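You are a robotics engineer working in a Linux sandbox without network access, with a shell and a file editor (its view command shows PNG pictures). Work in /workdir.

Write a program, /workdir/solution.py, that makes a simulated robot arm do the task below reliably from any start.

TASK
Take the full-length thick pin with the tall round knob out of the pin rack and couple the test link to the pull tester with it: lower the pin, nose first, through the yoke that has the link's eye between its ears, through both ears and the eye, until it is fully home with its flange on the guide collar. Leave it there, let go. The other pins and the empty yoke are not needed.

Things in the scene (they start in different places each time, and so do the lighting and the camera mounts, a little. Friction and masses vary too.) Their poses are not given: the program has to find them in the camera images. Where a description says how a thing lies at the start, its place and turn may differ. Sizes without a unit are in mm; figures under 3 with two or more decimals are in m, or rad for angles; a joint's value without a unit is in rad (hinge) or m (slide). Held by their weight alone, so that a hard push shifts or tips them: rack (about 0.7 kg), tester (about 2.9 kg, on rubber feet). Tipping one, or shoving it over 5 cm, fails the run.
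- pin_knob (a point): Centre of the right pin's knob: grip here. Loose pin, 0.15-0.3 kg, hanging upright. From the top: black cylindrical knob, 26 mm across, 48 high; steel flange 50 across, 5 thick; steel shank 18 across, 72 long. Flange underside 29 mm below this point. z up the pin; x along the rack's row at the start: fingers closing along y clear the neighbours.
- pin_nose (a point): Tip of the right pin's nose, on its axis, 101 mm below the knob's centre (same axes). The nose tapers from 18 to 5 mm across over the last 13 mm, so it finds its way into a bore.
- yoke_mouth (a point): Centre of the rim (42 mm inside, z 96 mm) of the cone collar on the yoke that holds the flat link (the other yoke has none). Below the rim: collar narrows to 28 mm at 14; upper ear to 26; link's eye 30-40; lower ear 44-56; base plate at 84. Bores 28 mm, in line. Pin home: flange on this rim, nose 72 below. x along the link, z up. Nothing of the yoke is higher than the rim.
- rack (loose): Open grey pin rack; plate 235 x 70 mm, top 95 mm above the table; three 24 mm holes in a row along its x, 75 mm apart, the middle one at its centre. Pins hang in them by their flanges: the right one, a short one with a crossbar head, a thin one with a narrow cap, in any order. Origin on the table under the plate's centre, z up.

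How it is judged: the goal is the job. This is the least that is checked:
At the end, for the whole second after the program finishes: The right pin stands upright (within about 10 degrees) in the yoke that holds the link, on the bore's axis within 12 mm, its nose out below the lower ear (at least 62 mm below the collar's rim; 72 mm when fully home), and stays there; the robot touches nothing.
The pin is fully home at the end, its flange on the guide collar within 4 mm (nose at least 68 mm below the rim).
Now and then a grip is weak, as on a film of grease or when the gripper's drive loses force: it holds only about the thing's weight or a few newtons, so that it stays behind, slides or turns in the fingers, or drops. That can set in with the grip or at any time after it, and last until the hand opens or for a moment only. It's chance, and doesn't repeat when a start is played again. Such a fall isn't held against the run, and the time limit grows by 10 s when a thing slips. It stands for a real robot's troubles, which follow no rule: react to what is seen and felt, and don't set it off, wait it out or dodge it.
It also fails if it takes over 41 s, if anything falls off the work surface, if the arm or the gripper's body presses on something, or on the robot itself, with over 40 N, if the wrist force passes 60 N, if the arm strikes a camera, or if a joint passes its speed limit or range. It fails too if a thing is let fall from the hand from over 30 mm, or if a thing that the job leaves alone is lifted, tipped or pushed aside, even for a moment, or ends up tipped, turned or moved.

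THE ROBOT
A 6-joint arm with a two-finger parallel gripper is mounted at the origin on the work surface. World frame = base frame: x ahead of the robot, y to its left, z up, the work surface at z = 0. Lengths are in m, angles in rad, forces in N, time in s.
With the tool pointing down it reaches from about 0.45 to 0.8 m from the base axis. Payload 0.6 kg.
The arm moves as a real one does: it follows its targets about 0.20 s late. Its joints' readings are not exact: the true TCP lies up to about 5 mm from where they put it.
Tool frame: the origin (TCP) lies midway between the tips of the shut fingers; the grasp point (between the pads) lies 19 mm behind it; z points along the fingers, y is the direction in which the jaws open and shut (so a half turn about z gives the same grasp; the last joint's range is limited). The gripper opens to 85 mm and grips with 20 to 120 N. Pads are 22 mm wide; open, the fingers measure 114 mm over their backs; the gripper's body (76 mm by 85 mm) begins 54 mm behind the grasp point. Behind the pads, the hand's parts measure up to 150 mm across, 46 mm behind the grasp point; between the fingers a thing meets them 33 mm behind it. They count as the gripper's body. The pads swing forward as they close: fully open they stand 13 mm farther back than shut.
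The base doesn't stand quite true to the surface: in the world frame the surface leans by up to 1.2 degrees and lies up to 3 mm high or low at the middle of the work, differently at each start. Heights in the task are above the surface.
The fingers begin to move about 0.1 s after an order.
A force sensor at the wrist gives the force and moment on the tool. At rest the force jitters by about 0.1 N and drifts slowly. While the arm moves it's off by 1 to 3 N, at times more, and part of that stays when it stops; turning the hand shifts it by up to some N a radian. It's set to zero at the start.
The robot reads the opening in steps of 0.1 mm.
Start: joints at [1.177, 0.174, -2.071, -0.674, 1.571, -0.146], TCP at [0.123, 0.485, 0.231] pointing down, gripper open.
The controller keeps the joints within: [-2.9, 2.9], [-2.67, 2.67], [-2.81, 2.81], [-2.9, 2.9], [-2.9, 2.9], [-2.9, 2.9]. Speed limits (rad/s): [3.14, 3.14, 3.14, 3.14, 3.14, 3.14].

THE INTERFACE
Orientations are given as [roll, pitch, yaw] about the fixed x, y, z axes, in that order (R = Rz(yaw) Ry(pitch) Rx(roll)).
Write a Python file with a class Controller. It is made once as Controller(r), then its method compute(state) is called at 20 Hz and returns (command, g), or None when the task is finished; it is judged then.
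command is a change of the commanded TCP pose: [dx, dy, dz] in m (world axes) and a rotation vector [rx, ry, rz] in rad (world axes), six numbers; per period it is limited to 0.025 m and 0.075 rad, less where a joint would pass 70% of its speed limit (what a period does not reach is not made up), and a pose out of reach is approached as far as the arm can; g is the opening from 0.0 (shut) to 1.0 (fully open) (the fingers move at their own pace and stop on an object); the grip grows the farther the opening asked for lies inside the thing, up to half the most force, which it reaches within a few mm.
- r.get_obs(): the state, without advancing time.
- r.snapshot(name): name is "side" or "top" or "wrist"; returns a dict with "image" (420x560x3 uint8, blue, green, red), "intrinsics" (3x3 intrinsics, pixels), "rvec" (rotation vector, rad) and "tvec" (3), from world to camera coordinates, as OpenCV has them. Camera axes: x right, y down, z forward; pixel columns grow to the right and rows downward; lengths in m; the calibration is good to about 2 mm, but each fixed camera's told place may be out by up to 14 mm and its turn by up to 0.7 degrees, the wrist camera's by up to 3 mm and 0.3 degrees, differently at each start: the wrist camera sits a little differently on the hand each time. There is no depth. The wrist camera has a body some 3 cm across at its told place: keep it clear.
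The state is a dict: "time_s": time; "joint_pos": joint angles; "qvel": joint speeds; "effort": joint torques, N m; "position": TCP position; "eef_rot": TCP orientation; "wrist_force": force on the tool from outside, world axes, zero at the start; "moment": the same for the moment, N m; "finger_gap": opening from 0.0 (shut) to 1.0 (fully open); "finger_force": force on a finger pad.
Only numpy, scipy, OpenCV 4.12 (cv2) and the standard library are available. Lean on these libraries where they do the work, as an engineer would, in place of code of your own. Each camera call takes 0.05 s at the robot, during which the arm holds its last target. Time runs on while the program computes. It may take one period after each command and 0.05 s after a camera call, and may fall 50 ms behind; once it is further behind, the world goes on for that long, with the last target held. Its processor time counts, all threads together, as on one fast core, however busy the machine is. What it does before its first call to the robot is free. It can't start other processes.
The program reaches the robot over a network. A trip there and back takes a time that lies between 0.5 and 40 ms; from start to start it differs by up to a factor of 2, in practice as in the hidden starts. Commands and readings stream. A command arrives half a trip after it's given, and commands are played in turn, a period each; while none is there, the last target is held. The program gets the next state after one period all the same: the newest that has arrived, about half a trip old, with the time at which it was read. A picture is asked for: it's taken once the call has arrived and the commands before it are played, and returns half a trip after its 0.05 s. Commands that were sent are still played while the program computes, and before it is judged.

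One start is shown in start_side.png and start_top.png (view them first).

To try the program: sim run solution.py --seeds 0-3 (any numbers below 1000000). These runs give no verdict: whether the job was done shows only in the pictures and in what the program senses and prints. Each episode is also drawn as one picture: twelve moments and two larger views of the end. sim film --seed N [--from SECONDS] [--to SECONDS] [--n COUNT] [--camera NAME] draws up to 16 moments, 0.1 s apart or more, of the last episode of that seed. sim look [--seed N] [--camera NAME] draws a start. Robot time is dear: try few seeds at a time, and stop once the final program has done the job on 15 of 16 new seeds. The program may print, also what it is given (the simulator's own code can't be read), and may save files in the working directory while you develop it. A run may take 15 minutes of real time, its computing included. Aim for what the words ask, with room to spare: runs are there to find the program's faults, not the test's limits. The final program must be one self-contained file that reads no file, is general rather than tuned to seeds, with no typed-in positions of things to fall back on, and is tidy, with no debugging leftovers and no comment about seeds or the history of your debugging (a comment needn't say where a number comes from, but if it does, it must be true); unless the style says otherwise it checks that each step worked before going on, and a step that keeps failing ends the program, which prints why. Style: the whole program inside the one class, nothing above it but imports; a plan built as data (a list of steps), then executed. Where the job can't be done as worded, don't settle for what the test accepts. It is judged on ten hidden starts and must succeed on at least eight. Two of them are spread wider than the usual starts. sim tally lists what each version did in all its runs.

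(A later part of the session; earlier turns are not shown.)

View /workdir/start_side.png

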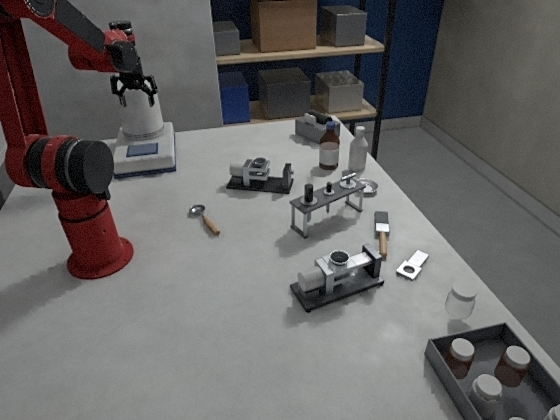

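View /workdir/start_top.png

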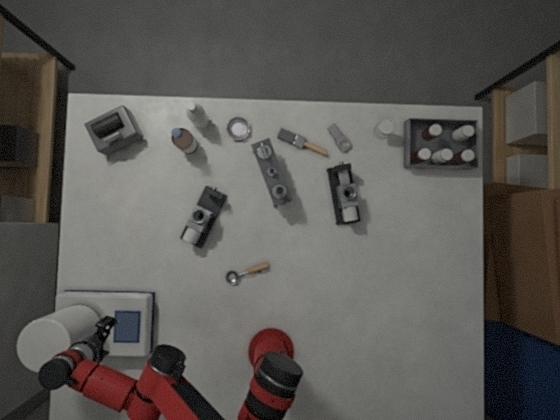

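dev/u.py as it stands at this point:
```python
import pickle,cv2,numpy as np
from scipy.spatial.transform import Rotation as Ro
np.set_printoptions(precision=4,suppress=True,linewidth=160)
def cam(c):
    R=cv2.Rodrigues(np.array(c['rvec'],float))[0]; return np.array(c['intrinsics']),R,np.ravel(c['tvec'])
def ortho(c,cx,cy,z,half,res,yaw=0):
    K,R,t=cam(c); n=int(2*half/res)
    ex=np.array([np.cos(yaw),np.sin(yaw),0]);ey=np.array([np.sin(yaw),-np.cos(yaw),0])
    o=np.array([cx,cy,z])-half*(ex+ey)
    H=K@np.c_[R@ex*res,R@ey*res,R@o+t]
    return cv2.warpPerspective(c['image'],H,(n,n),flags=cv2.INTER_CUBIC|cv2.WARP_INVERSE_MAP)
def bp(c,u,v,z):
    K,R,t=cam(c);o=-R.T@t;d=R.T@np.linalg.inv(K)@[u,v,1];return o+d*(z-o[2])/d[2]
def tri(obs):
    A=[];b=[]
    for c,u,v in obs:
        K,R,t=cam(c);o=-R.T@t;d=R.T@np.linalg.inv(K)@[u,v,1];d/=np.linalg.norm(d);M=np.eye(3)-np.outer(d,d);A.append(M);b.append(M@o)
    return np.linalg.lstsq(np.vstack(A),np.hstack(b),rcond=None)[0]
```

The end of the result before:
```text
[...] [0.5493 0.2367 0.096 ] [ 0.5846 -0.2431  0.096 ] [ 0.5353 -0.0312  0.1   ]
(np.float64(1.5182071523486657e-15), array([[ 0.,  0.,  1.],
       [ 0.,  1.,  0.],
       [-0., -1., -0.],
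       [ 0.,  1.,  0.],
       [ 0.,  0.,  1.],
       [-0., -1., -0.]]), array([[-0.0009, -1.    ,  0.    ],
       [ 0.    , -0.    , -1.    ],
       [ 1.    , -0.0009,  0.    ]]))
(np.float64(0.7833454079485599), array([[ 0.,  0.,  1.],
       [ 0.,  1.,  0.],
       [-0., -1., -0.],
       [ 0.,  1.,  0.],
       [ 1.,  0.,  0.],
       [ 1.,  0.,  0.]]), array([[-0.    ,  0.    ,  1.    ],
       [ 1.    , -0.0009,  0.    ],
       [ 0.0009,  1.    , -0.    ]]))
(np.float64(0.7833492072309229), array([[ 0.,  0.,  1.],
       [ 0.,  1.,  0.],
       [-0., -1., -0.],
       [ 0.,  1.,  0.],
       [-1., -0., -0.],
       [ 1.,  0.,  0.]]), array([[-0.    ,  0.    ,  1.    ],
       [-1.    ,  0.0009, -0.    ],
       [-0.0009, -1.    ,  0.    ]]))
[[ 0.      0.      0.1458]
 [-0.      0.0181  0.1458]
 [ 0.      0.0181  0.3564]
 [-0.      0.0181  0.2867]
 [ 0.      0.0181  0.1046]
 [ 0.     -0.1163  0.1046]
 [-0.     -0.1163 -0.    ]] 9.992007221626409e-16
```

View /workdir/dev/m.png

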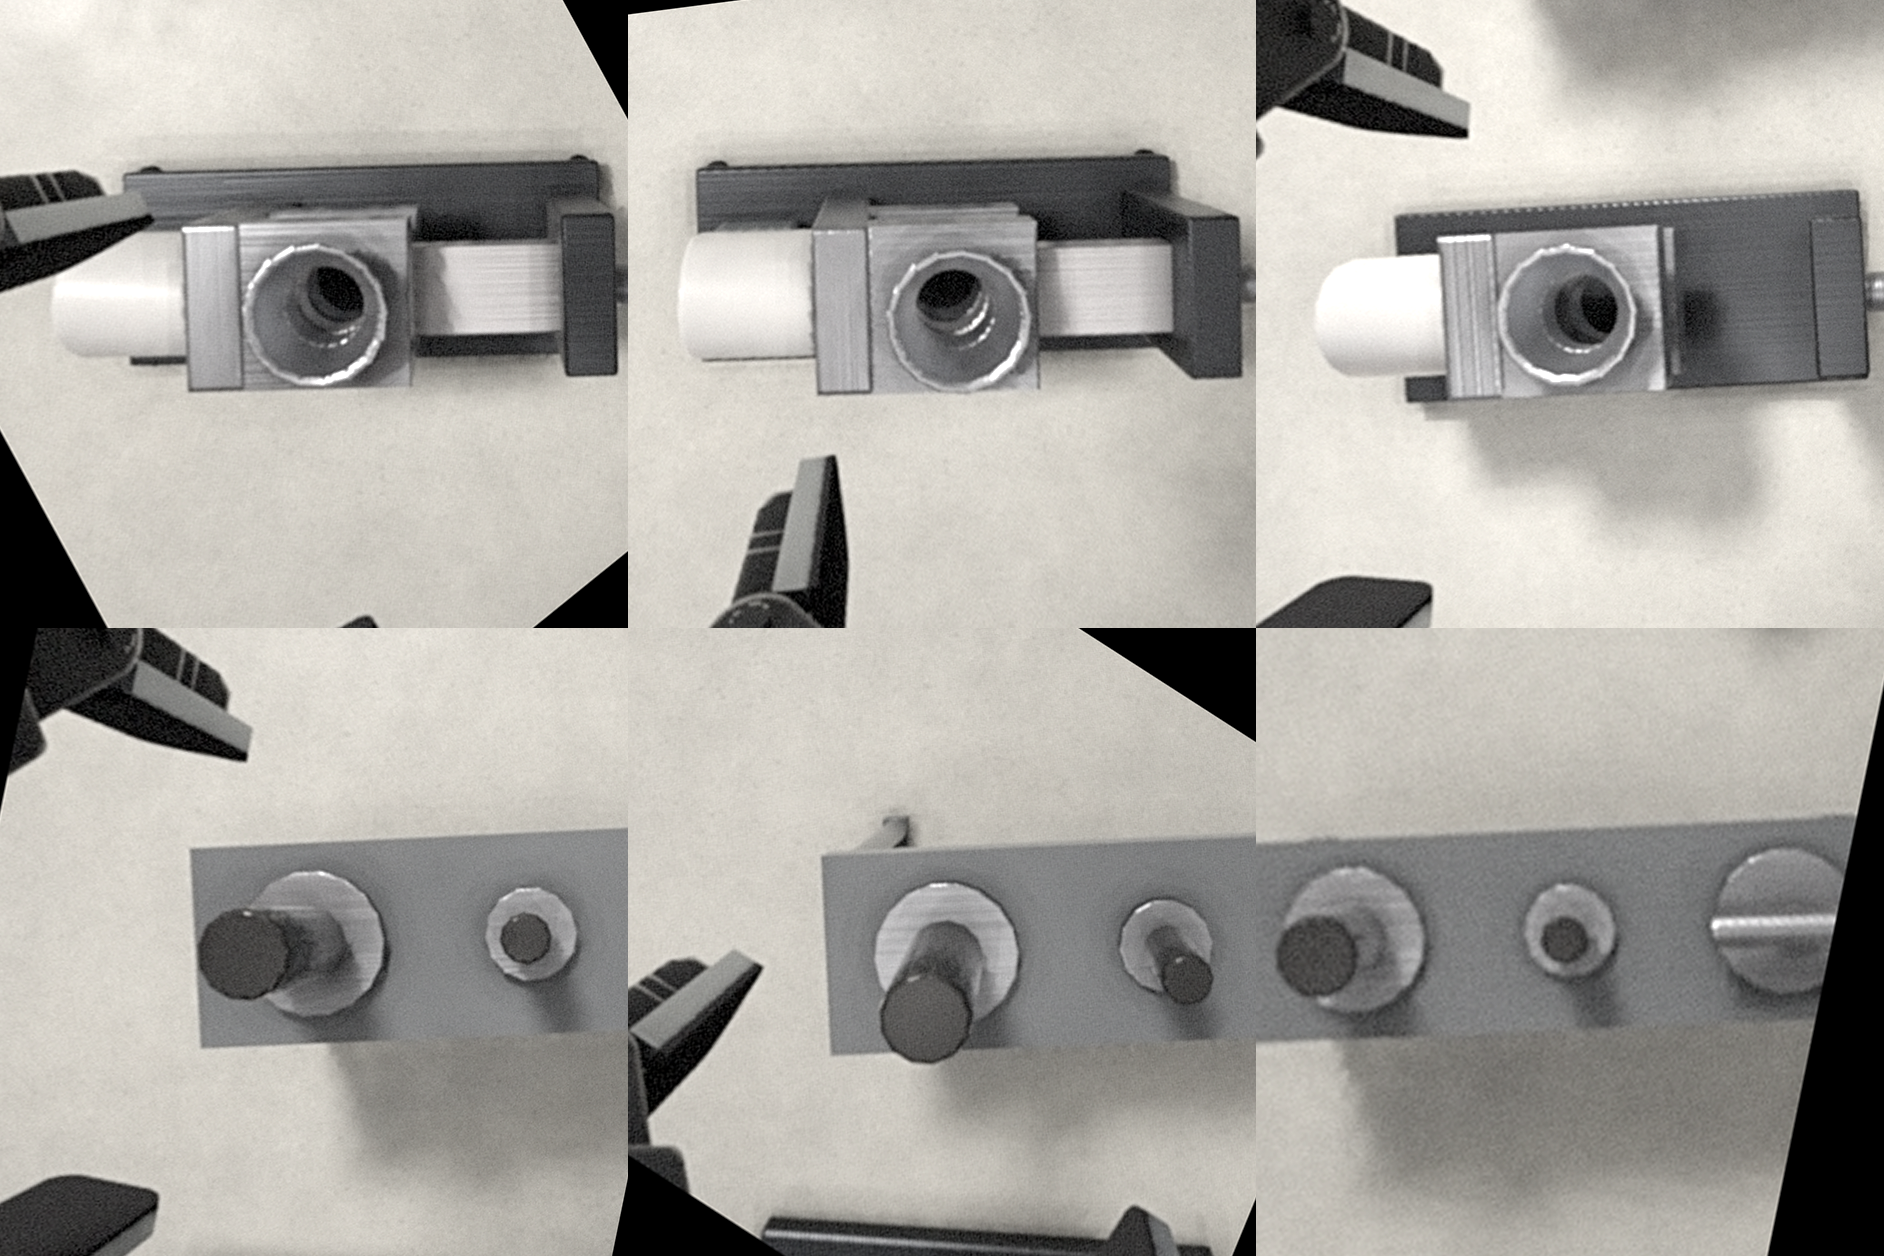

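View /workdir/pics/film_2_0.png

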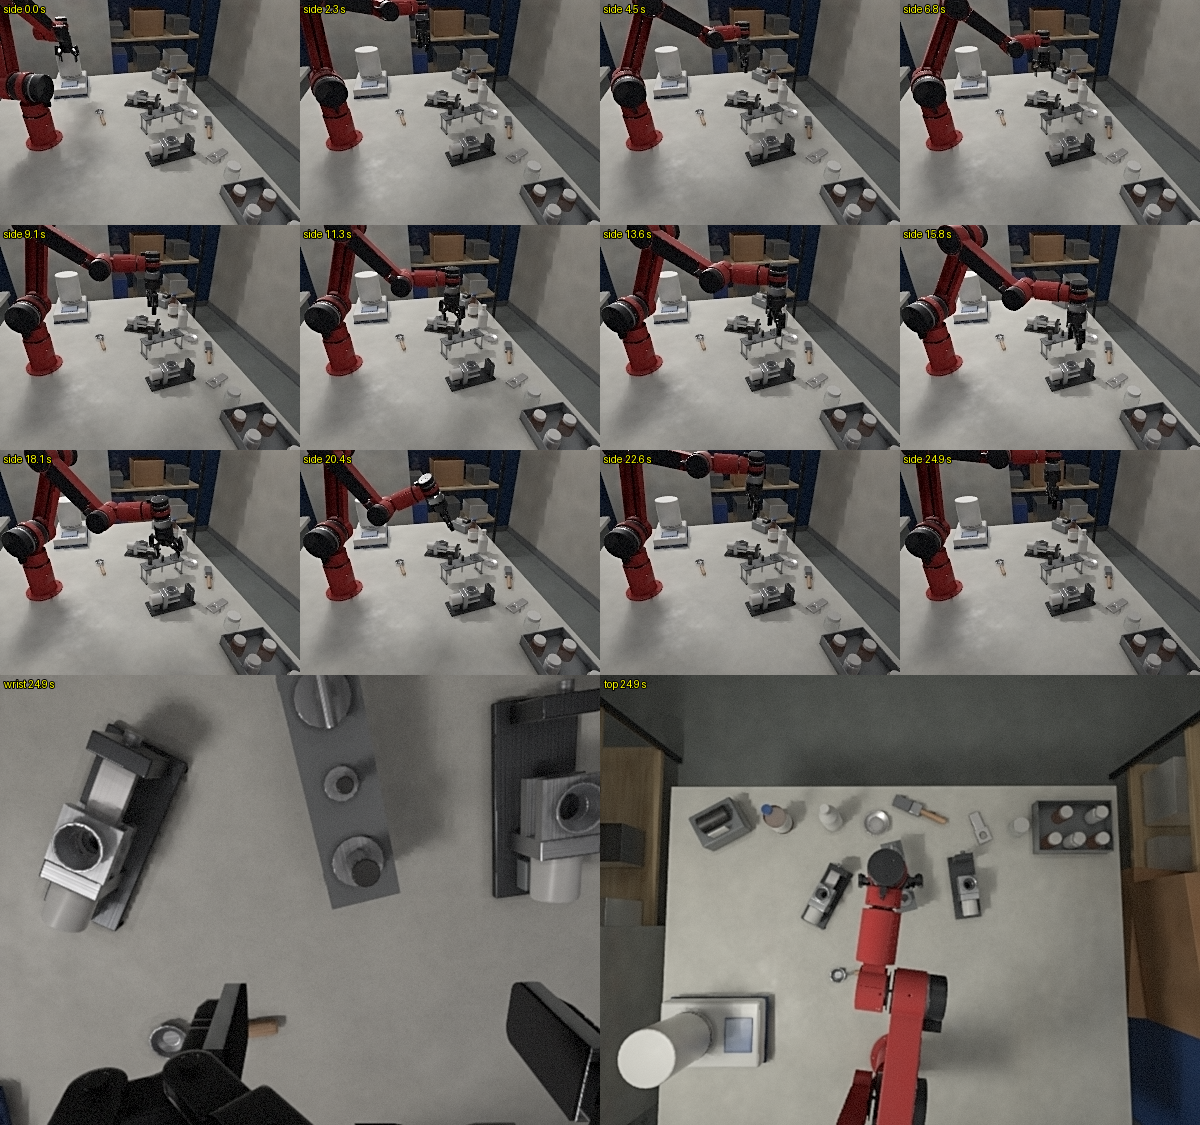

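```bash
cd /workdir; for s in $(seq 12 35); do sim look --seed $s --camera top; done >/dev/null; ls pics | tr '\n' ' '
cat > solution.py <<'E'
import cv2
import numpy as np
from scipy.optimize import minimize
from scipy.spatial.transform import Rotation


class Controller:
    """Takes the knobbed pin out of the rack and seats it in the yoke that holds the link."""

    DT = 0.05
    UP = np.array([0.0, 0.0, 1.0])
    PAD = 0.019
    KNOB_R, KNOB_TOP, FLANGE_R, FLANGE_TOP, FLANGE_UNDER = 0.013, 0.024, 0.025, -0.024, -0.029
    SHANK_R, SHANK_END, NOSE = 0.009, -0.088, -0.101
    RIM_Z, PLATE_Z, HOLE_PITCH = 0.096, 0.095, 0.075
    # Plan views as (x from, x to, half width, brightness relative to the bench), painted in order.
    TESTER = [(-0.130, 0.130, 0.065, 1.0), (-0.110, 0.110, 0.043, 0.25), (-0.105, -0.049, 0.023, 0.95),
              (-0.049, 0.031, 0.028, 0.7), (-0.015, 0.015, 0.015, 0.3), (0.031, 0.087, 0.018, 0.55)]
    RACK = [(-0.135, 0.135, 0.052, 1.0), (-0.1175, 0.1175, 0.035, 0.58)]

    def __init__(self, r):
        cv2.setNumThreads(1)
        self.r = r
        self.opening = 1.0
        self.mount_error = np.zeros(3)
        self.plan = [
            dict(name="survey", run=self.survey, retry="survey"),
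            dict(name="find yoke", run=self.find_yoke, retry="find yoke"),
            dict(name="find pin", run=self.find_pin, retry="find pin"),
            dict(name="grip", run=self.grip, retry="find pin"),
            dict(name="lift", run=self.lift, retry="find pin"),
            dict(name="carry", run=self.carry, retry="find pin"),
            dict(name="insert", run=self.insert, retry="carry"),
            dict(name="release", run=self.release, retry="find pin"),
        ]
        self.job = self.execute()

    def compute(self, state):
        self.state = state
        return next(self.job, None)

    def execute(self):
        names = [step["name"] for step in self.plan]
        failures = dict.fromkeys(names, 0)
        self.pos, self.rot = self.tcp()
        index = 0
        while index < len(self.plan):
            step = self.plan[index]
            fault = yield from step["run"]()
            print(f"{self.state['time_s']:5.1f} s  {step['name']}: {fault or 'done'}")
            if not fault:
                index += 1
                continue
            failures[step["name"]] += 1
            if failures[step["name"]] == 2:
                print(f"Stopped: '{step['name']}' keeps failing: {fault}")
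                return
            index = names.index(step["retry"])

    # ---- steps
    def survey(self):
        yield from self.wait(self.DT)
        shot = self.shoot("top")
        self.bench_shot = shot
        centre, half = np.array([0.58, 0.0]), np.array([0.36, 0.62])
        self.testers = self.match(shot, self.TESTER, centre, half, 0.06, np.radians(np.arange(0, 360, 10)), 2)
        self.rack = self.match(shot, self.RACK, centre, half, self.PLATE_Z, np.radians(np.arange(-90, 90, 7.5)), 1, self.testers)[0]
        self.testers.sort(key=lambda t: -self.link_brightness(shot, t))
        print(self.testers, self.rack, [self.link_brightness(shot, t) for t in self.testers])

    def find_yoke(self):
        tester = self.testers[0]
        bearing = np.arctan2(tester[1], tester[0])
        yield from self.look_at(np.r_[tester[:2], self.RIM_Z], bearing + 0.7, 0.29)
        shots = [self.shoot("wrist")]
        tester = self.testers[0] = self.match(shots[0], self.TESTER, tester[:2], np.array([0.17, 0.17]), 0.06,
                                              tester[2] + np.radians(np.arange(-20, 21, 4)), 1)[0]
        mouth, score = self.search(shots, self.rim_outline, self.grid(np.r_[tester[:2], self.RIM_Z], 0.02, 0.0015))
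        link = self.link_brightness(shots[0], np.r_[mouth[:2], tester[2]])
        print("link", link, tester, mouth, score)
        if link < 1.6:
            self.testers.reverse()
            return "no link in this yoke"
        for turn, height, back in ((-0.7, 0.23, 0.0), (-0.7, 0.23, 0.08)):
            yield from self.look_at(mouth, bearing + turn, height, back)
            shots.append(self.shoot("wrist"))
        self.mouth, self.mount_error, score = self.calibrate(shots, mouth)
        print("mouth", self.mouth, self.mount_error, score)

    def find_pin(self):
        self.opening = 1.0
        yield from self.look_at(np.r_[self.rack[:2], self.PLATE_Z], self.rack[2], 0.34, 0.06)
        shots = [self.shoot("wrist")]
        self.rack = self.match(shots[0], self.RACK, self.rack[:2], np.array([0.19, 0.19]), self.PLATE_Z,
                               self.rack[2] + np.radians(np.arange(-15, 16, 3)), 1)[0]
        row = np.array([np.cos(self.rack[2]), np.sin(self.rack[2]), 0])
        centre = np.r_[self.rack[:2], self.PLATE_Z - self.FLANGE_UNDER]
        found = [self.search(shots, self.pin_outline, self.grid(centre + k * self.HOLE_PITCH * row, 0.012, 0.0015)) for k in (-1, 0, 1)]
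        print(self.rack, found)
        knob, score = max(found, key=lambda f: f[1])
        yield from self.move(knob + 0.055 * self.UP, self.down(self.rack[2]))
        shots.append(self.shoot("wrist"))
        knob, score = self.search(shots[1:], self.pin_outline, self.grid(knob, 0.006, 0.001, 0.008))
        print(knob, score)
        self.knob, score = self.refine(shots, self.pin_outline, knob)
        print("knob", self.knob, score)

    def grip(self):
        self.opening = 0.7
        yield from self.move(self.knob + (0.003 - self.PAD) * self.UP, self.rot, 0.15)
        self.opening = 0.0
        yield from self.wait(0.8)
        print(self.state["finger_gap"] * 85, self.state["finger_force"], self.state["wrist_force"])
        if not self.holding():
            return "no knob between the fingers"
        self.held = self.rot.inv().apply(self.knob - self.pos)
        self.see_held()

    def see_held(self):
        shot = self.shoot("wrist")
        pos, rot = self.tcp()
        knob, score = self.refine([shot], self.pin_outline, pos + rot.apply(self.held))
        print("held", self.held, rot.inv().apply(knob - pos), score, self.state["wrist_force"])

    def lift(self):
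        yield from self.move(self.pos + 0.11 * self.UP, self.rot, 0.2)
        self.see_held()
        if not self.holding():
            return "the pin slipped"

    def carry(self):
        yield from self.move(self.mouth + (0.035 - self.NOSE) * self.UP - self.rot.apply(self.held), self.rot)
        self.see_held()
        if not self.holding():
            return "the pin slipped"

    def insert(self):
        seat = self.mouth - self.FLANGE_UNDER * self.UP - self.rot.apply(self.held)
        zero = self.state["wrist_force"].copy()
        while self.pos[2] > seat[2] - 0.008:
            force = self.state["wrist_force"] - zero
            if force[2] > 5:
                break
            speed = np.clip(4 * (self.pos[2] - seat[2] - 0.003), 0.008, 0.07)
            yield from self.send(self.pos - speed * self.DT * self.UP, self.rot)
        print("seat", self.tcp()[0] - seat, force)
        yield from self.wait(0.3)
        print("seat", self.tcp()[0] - seat, self.state["wrist_force"] - zero)

    def release(self):
        self.opening = 0.8
        yield from self.wait(0.6)
        yield from self.move(self.pos + 0.08 * self.UP, self.rot)
        home = self.mouth - self.FLANGE_UNDER * self.UP
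        knob, score = self.search([self.shoot("wrist")], self.pin_outline, self.grid(home, 0.008, 0.001, 0.008))
        print("home", knob - home, score)

    # ---- motion
    def tcp(self):
        return np.array(self.state["position"]), Rotation.from_euler("xyz", self.state["eef_rot"])

    def holding(self):
        return 0.020 < self.state["finger_gap"] * 0.085 < 0.030

    @staticmethod
    def down(yaw):
        return Rotation.from_euler("xyz", [np.pi, 0, yaw])

    def send(self, pos, rot):
        command = np.r_[pos - self.pos, (rot * self.rot.inv()).as_rotvec()]
        self.pos, self.rot = pos, rot
        yield command, self.opening

    def wait(self, seconds):
        for _ in range(round(seconds / self.DT)):
            yield from self.send(self.pos, self.rot)

    def move(self, pos, rot, speed=0.4):
        pos0, rot0 = self.pos, self.rot
        turn = (rot * rot0.inv()).as_rotvec()
        distance = np.linalg.norm(pos - pos0)
        seconds = max(1.5 * distance / speed, 1.5 * np.linalg.norm(turn) / 1.4, np.sqrt(6 * distance / 1.5), 0.2)
        for t in np.linspace(0, 1, int(np.ceil(seconds / self.DT)) + 1)[1:]:
            u = t * t * (3 - 2 * t)
            yield from self.send(pos0 + u * (pos - pos0), Rotation.from_rotvec(u * turn) * rot0)
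        yield from self.wait(0.25)
        for _ in range(15):
            if np.abs(self.state["qvel"]).max() < 0.01:
                break
            yield from self.wait(self.DT)
        self.pos, self.rot = self.tcp()

    def look_at(self, point, yaw, height, back=0.03):
        rot = self.down(yaw)
        yield from self.move(point + rot.apply([back - 0.074, 0.0255, 0.143 - height]), rot)

    # ---- vision
    def shoot(self, name):
        raw = self.r.snapshot(name)
        rotation = cv2.Rodrigues(np.array(raw["rvec"], float))[0]
        eye = -rotation.T @ np.ravel(raw["tvec"])
        if name == "wrist":
            eye = eye + rotation.T @ self.mount_error
        return self.prepare(raw["image"], np.array(raw["intrinsics"]), rotation, eye)

    @staticmethod
    def prepare(image, intrinsics, rotation, eye):
        grey = cv2.cvtColor(image, cv2.COLOR_BGR2GRAY).astype(np.float32)
        smooth = np.log(cv2.GaussianBlur(grey, (0, 0), 0.9) + 25)
        slope = np.dstack([cv2.Sobel(smooth, cv2.CV_32F, 1, 0), cv2.Sobel(smooth, cv2.CV_32F, 0, 1)]) / 8
        edges = slope / np.sqrt((slope ** 2).sum(2, keepdims=True) + 0.04 ** 2)
        return dict(grey=grey, edges=edges, rotation=rotation, eye=eye, projection=intrinsics @ rotation)

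    @staticmethod
    def pixels(shot, points):
        p = (points - shot["eye"]) @ shot["projection"].T
        return (p[..., :2] / p[..., 2:]).astype(np.float32)

    def sample(self, shot, points):
        return cv2.remap(shot["grey"], self.pixels(shot, points), None, cv2.INTER_LINEAR, borderMode=cv2.BORDER_REPLICATE)

    @staticmethod
    def lattice(xs, ys, z):
        return np.stack(np.broadcast_arrays(xs[:, None], ys[None, :], z), -1)

    def match(self, shot, boxes, centre, half, height, yaws, count, taken=()):
        cell = 0.004
        xs, ys = (np.arange(c - h, c + h, cell) for c, h in zip(centre, half))
        view = self.sample(shot, self.lattice(xs, ys, height))
        bench = cv2.blur(cv2.morphologyEx(cv2.medianBlur(view, 5), cv2.MORPH_CLOSE, np.ones((35, 35))), (15, 15))
        view = np.minimum(view / bench, 1)
        span = np.arange(-36, 37) * cell
        scores = []
        for yaw in yaws:
            u, v, _ = np.moveaxis(self.lattice(span, span, 0) @ Rotation.from_euler("z", yaw).as_matrix(), -1, 0)
            template = np.zeros(u.shape, np.float32)
            for x0, x1, width, shade in boxes:
                template[(u > x0) & (u < x1) & (np.abs(v) < width)] = shade
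            mask = (template > 0).astype(np.float32)
            error = cv2.filter2D(view ** 2, -1, mask) - 2 * cv2.filter2D(view, -1, template) + (template ** 2).sum()
            scores.append(1 - error / ((mask - template) ** 2).sum())
        best, which = np.max(scores, 0), np.argmax(scores, 0)
        poses = list(taken)
        for _ in range(count):
            for pose in poses:
                best[np.hypot(xs[:, None] - pose[0], ys[None, :] - pose[1]) < 0.10] = -np.inf
            i, j = np.unravel_index(best.argmax(), best.shape)
            poses.append(np.array([xs[i], ys[j], yaws[which[i, j]], best[i, j]]))
        return poses[len(taken):]

    def link_brightness(self, shot, tester):
        def patch(x0, x1, width, z):
            local = self.lattice(np.linspace(x0, x1, 12), np.linspace(-width, width, 12), z)
            return self.sample(shot, local @ Rotation.from_euler("z", tester[2]).as_matrix().T + np.r_[tester[:2], 0])
        return np.median(patch(0.045, 0.075, 0.011, 0.066)) / np.percentile(patch(0.04, 0.10, 0.04, 0.04), 20)

    @staticmethod
    def grid(centre, half, step, half_z=0.0):
        xy = np.arange(-half, half + 1e-9, step)
        return centre + np.stack(np.meshgrid(xy, xy, np.arange(-half_z, half_z + 1e-9, 0.002)), -1).reshape(-1, 3)

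    def rim_outline(self, poses, eye):
        angle = np.linspace(0, 2 * np.pi, 40, endpoint=False)
        out = np.c_[np.cos(angle), np.sin(angle), 0 * angle]
        rings = [(0.021, 0.0), (0.0237, 0.0), (0.014, -0.014)]
        points = poses[:, None, :3] + np.vstack([r * out + h * self.UP for r, h in rings])
        tangents = np.tile(np.cross(self.UP, out), (len(rings), 1))
        return points, tangents, np.ones(points.shape[:2])

    def pin_outline(self, poses, eye):
        angle = np.linspace(0, 2 * np.pi, 40, endpoint=False)
        out = np.c_[np.cos(angle), np.sin(angle), 0 * angle]
        rings = [(self.KNOB_R, self.KNOB_TOP), (self.FLANGE_R, self.FLANGE_TOP)]
        points = poses[:, None, :3] + np.vstack([r * out + h * self.UP for r, h in rings])
        tangents = np.tile(np.cross(self.UP, out), (len(rings), 1))
        return points, tangents, np.ones(points.shape[:2])

    def edge_score(self, shots, outline, poses):
        total = 0
        for shot in shots:
            points, tangents, weights = outline(poses, shot["eye"])
            at = self.pixels(shot, points)
            along = self.pixels(shot, points + 0.001 * tangents) - at
            along /= np.linalg.norm(along, axis=-1, keepdims=True) + 1e-9
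            edge = cv2.remap(shot["edges"], at, None, cv2.INTER_LINEAR)
            across = np.abs(edge[..., 0] * along[..., 1] - edge[..., 1] * along[..., 0])
            total = total + (weights * (across - np.abs((edge * along).sum(-1)))).sum(1) / weights.sum(1)
        return total / len(shots)

    @staticmethod
    def climb(score, start, steps):
        simplex = np.vstack([np.zeros(len(start)), np.eye(len(start))])
        result = minimize(lambda x: -score(start + x * steps), simplex[0], method="Nelder-Mead",
                          options=dict(initial_simplex=simplex, xatol=0.05, fatol=1e-3, maxfev=300))
        return start + result.x * steps, -result.fun

    def refine(self, shots, outline, pose):
        return self.climb(lambda p: self.edge_score(shots, outline, p[None])[0], pose, 0.001)

    def search(self, shots, outline, poses):
        return self.refine(shots, outline, poses[self.edge_score(shots, outline, poses).argmax()])

    def calibrate(self, shots, mouth):
        lhs, rhs, scores = [], [], []
        for shot in shots:
            seen, score = self.search([shot], self.rim_outline, self.grid(mouth, 0.010, 0.001))
            ray = (seen - shot["eye"]) / np.linalg.norm(seen - shot["eye"])
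            weight = np.eye(3) - 0.9 * np.outer(ray, ray)
            lhs.append(weight @ np.c_[np.eye(3), -shot["rotation"].T])
            rhs.append(weight @ seen)
            scores.append(score)
            print(seen, score)
        lhs.append(np.c_[np.zeros((3, 3)), 0.1 * np.eye(3)])
        rhs.append(np.zeros(3))
        x = np.linalg.lstsq(np.vstack(lhs), np.hstack(rhs), rcond=None)[0]
        return x[:3], self.mount_error + x[3:], min(scores)
E
cat > dev/b.py <<'E'
from u import *
import sys,time; sys.path.insert(0,'..')
from solution import Controller
S,L=pickle.load(open('p1.pkl','rb'))
C=Controller(None)
def prep(c,im=None):
    K,R,t=cam(c); return C.prepare(c['image'] if im is None else im,K,R,-R.T@t)
I=[]
for i in list(range(8,44)):
    im=cv2.imread(f'../pics/look_{i}.png'); sh=prep(S[0],im)
    C.shoot=lambda n:sh; C.pos=np.zeros(3);C.rot=Ro.identity(); t=time.time()
    list(C.survey()); 
    for k,p in enumerate(C.testers+[C.rack]):
        z=.06 if k<2 else .095;d=np.array([np.cos(p[2]),np.sin(p[2]),0]);o=np.r_[p[:2],z]
        a,b=C.pixels(sh,np.array([o,o+.11*d])).astype(int);col=[(0,255,0),(0,0,255),(255,255,0)][k]
        cv2.line(im,a,b,col);cv2.circle(im,a,3,col)
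    I.append(im[80:300,120:440])
print(time.time()-t)
cv2.imwrite('m.png',np.vstack([np.hstack(I[i*6:i*6+6]) for i in range(6)]))
print(C.calibrate([prep(c) for c in S[3:6]],np.array([.549,.2367,.096])))
print(C.calibrate([prep(c) for c in S[9:12]],np.array([.585,-.243,.096])))
for c in S[6:9]+S[14:]: print(C.search([prep(c)],C.pin_outline,C.grid(np.array([.535,-.031,.124]),.012,.0015)))
E
cd dev; python3 b.py
```

View /workdir/dev/m.png

```text
film_2_0.png look_1.png look_10.png look_11.png look_12.png look_13.png look_14.png look_15.png look_16.png look_17.png look_18.png look_19.png look_2.png look_20.png look_21.png look_22.png look_23.png look_24.png look_25.png look_26.png look_27.png look_28.png look_29.png look_3.png look_30.png look_31.png look_32.png look_33.png look_34.png look_35.png look_36.png look_37.png look_38.png look_39.png look_4.png look_40.png look_41.png look_42.png look_43.png look_5.png look_6.png look_7.png look_8.png look_9.png [array([0.564 , 0.228 , 5.7596, 0.6295]), array([ 0.588 , -0.236 ,  0.1745,  0.7247])] [ 0.62   -0.016   0.2618  0.813 ] [np.float32(4.538332), np.float32(1.1632324)]
[array([ 0.396 , -0.288 ,  0.5236,  0.6832]), array([0.488 , 0.316 , 0.1745, 0.6424])] [0.584  0.044  0.2618 0.7926] [np.float32(3.3106785), np.float32(1.084063)]
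[array([ 0.536 , -0.288 ,  5.5851,  0.7417]), array([ 0.624 , -0.024 ,  6.1087,  0.533 ])] [ 0.936  -0.248  -1.5708  0.7685] [np.float32(1.2335259), np.float32(0.9410797)]
[array([ 0.564, -0.28 ,  0.   ,  0.655]), array([0.516 , 0.216 , 6.1087, 0.6016])] [ 0.604   0.008  -0.2618  0.7272] [np.float32(3.5572915), np.float32(1.475802)]
[array([0.64  , 0.184 , 5.7596, 0.6731]), array([ 0.528 , -0.284 ,  5.9341,  0.6889])] [ 0.56   -0.044   0.      0.8199] [np.float32(3.292318), np.float32(0.99073577)]
[array([ 0.556 , -0.336 ,  6.1087,  0.6918]), array([0.532 , 0.336 , 5.5851, 0.6181])] [ 0.608  -0.06   -0.2618  0.7345] [np.float32(4.3314643), np.float32(1.1608092)]
[array([0.484 , 0.364 , 6.1087, 0.6769]), array([ 0.572 , -0.236 ,  0.1745,  0.7233])] [ 0.516  -0.036  -0.1309  0.8179] [np.float32(2.5121284), np.float32(1.0293344)]
[array([ 0.376 , -0.204 ,  5.9341,  0.7325]), array([0.564 , 0.296 , 0.    , 0.6548])] [ 0.936  -0.392  -1.5708  0.7968] [np.float32(3.7662964), np.float32(1.0223199)]
[array([0.22  , 0.544 , 4.7124, 0.5886]), array([ 0.568 , -0.276 ,  0.    ,  0.6271])] [0.56   0.032  0.1309 0.736 ] [np.float32(1.6973932), np.float32(1.0409083)]
[array([ 0.46  , -0.156 ,  0.3491,  0.6974]), array([0.588 , 0.248 , 0.1745, 0.6525])] [ 0.628  -0.084  -0.9163  0.7927] [np.float32(3.8060856), np.float32(1.3107928)]
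[array([0.556 , 0.236 , 5.9341, 0.6922]), array([ 0.54  , -0.312 ,  0.3491,  0.6888])] [ 0.576  -0.052  -0.3927  0.7849] [np.float32(2.4675717), np.float32(1.1553223)]
[array([0.396 , 0.3   , 5.7596, 0.704 ]), array([ 0.46  , -0.308 ,  6.1087,  0.6694])] [0.48   0.06   0.2618 0.8406] [np.float32(2.8929307), np.float32(0.9959101)]
[array([0.468 , 0.348 , 5.9341, 0.6815]), array([ 0.652 , -0.104 ,  2.9671,  0.5506])] [ 0.936  -0.296  -1.5708  0.7002] [np.float32(1.2241036), np.float32(1.0165118)]
[array([ 0.476 , -0.212 ,  6.1087,  0.6702]), array([0.596 , 0.292 , 5.9341, 0.5845])] [ 0.512   0.024  -0.3927  0.736 ] [np.float32(2.5186067), np.float32(1.2479411)]
[array([0.576 , 0.244 , 0.3491, 0.6995]), array([0.552 , 0.096 , 3.1416, 0.5986])] [ 0.448   0.112  -0.3927  0.6489] [np.float32(1.469523), np.float32(0.8942208)]
[array([0.508 , 0.212 , 5.7596, 0.7137]), array([ 0.54  , -0.012 ,  2.7925,  0.5636])] [ 0.936  -0.6    -1.5708  0.7328] [np.float32(2.3138664), np.float32(1.0029286)]
[array([ 0.62  , -0.076 ,  5.5851,  0.5665]), array([0.5   , 0.252 , 0.3491, 0.6741])] [ 0.936  -0.568  -1.5708  0.7652] [np.float32(1.1303549), np.float32(1.0970922)]
[array([0.22  , 0.572 , 1.5708, 0.6938]), array([ 0.496 , -0.296 ,  0.1745,  0.739 ])] [ 0.564  -0.012  -0.2618  0.7906] [np.float32(1.3769282), np.float32(1.0451556)]
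[array([ 0.504 , -0.376 ,  5.7596,  0.6473]), array([0.512 , 0.244 , 0.1745, 0.7244])] [ 0.512  -0.008   0.6545  0.8158] [np.float32(3.8454046), np.float32(1.1112635)]
[array([0.54  , 0.3   , 0.    , 0.7278]), array([0.692 , 0.06  , 3.1416, 0.5674])] [ 0.936  -0.4    -1.5708  0.7794] [np.float32(1.0594835), np.float32(1.0491264)]
[array([ 0.592 , -0.372 ,  0.    ,  0.6488]), array([0.552 , 0.264 , 0.3491, 0.6853])] [0.604  0.064  0.     0.7277] [np.float32(1.8167789), np.float32(1.1488614)]
[array([0.468 , 0.34  , 5.7596, 0.6264]), array([ 0.496 , -0.228 ,  0.    ,  0.7085])] [ 0.532  -0.064   0.2618  0.8142] [np.float32(1.9952984), np.float32(1.1028166)]
[array([ 0.42  , -0.352 ,  0.1745,  0.6911]), array([0.516 , 0.244 , 0.3491, 0.6722])] [0.748  0.328  0.6545 0.651 ] [np.float32(3.1644638), np.float32(1.0389984)]
[array([0.628 , 0.268 , 5.7596, 0.6186]), array([ 0.52  , -0.292 ,  6.1087,  0.6622])] [ 0.464  -0.064  -0.5236  0.796 ] [np.float32(2.8811953), np.float32(1.0317024)]
[array([ 0.592, -0.376,  0.   ,  0.615]), array([0.496 , 0.268 , 5.5851, 0.561 ])] [ 0.936  -0.244  -1.5708  0.7666] [np.float32(3.985699), np.float32(1.2751671)]
[array([0.508 , 0.144 , 6.1087, 0.7047]), array([ 0.468 , -0.34  ,  0.3491,  0.6768])] [ 0.44   -0.072  -0.5236  0.8429] [np.float32(2.3888607), np.float32(1.0880281)]
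[array([0.572 , 0.24  , 0.1745, 0.7388]), array([ 0.58  , -0.312 ,  6.1087,  0.7332])] [0.632  0.028  0.2618 0.7862] [np.float32(3.0584414), np.float32(1.0094845)]
[array([ 0.488 , -0.288 ,  6.1087,  0.7438]), array([0.58  , 0.252 , 6.1087, 0.6972])] [0.52   0.052  0.2618 0.7423] [np.float32(2.9502027), np.float32(1.0463257)]
[array([0.596 , 0.2   , 5.7596, 0.6813]), array([ 0.48  , -0.288 ,  0.6981,  0.6243])] [ 0.936  -0.064  -1.5708  0.8409] [np.float32(3.6786296), np.float32(1.1396694)]
[array([ 0.448 , -0.344 ,  6.1087,  0.7254]), array([ 0.664 , -0.068 ,  3.4907,  0.5783])] [0.788  0.132  0.7854 0.6578] [np.float32(1.12395), np.float32(1.0411633)]
[array([0.596 , 0.204 , 0.1745, 0.6425]), array([0.792 , 0.58  , 1.2217, 0.5633])] [ 0.936   0.252  -1.5708  0.8456] [np.float32(3.0217133), np.float32(1.161036)]
[array([ 0.556 , -0.28  ,  0.    ,  0.6738]), array([0.608 , 0.224 , 6.1087, 0.7249])] [0.572  0.068  0.3927 0.8335] [np.float32(3.7203276), np.float32(1.1614044)]
[array([ 0.688 , -0.276 ,  6.1087,  0.7115]), array([0.676 , 0.008 , 3.3161, 0.5626])] [ 0.856   0.304  -1.4399  0.6814] [np.float32(4.328852), np.float32(0.84048235)]
[array([ 0.612 , -0.32  ,  5.9341,  0.646 ]), array([0.56  , 0.308 , 0.1745, 0.6681])] [0.64   0.     0.     0.7535] [np.float32(2.9190629), np.float32(1.0729619)]
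[array([0.364 , 0.328 , 0.1745, 0.6268]), array([ 0.488 , -0.268 ,  0.6981,  0.6604])] [0.536  0.028  0.5236 0.8258] [np.float32(2.3069236), np.float32(1.0891286)]
[array([ 0.472 , -0.424 ,  0.5236,  0.663 ]), array([0.48  , 0.256 , 0.1745, 0.7799])] [0.512  0.06   0.7854 0.8198] [np.float32(1.6722974), np.float32(1.0157509)]
2.367088556289673
[0.5505 0.2372 0.0958] 0.6110821065803369
[0.5511 0.2366 0.0982] 0.5785535480827093
[0.5543 0.2326 0.0965] 0.6226774151747425
(array([0.5555, 0.2375, 0.0978]), array([-0.0006, -0.0043, -0.0013]), np.float64(0.5785535480827093))
[ 0.5844 -0.2423  0.0998] 0.7110512383903066
[ 0.5843 -0.2428  0.0988] 0.7280520947650075
[ 0.5854 -0.2455  0.0977] 0.7177605530867974
(array([ 0.5867, -0.243 ,  0.099 ]), array([ 0.0004, -0.0023, -0.0007]), np.float64(0.7110512383903066))
(array([ 0.5351, -0.0315,  0.1251]), np.float64(0.6449677187949419))
(array([ 0.5343, -0.032 ,  0.1247]), np.float64(0.5697525885887444))
(array([ 0.5375, -0.0355,  0.1248]), np.float64(0.6067699640057981))
(array([ 0.5352, -0.0311,  0.1242]), np.float64(0.7261760419234633))
```

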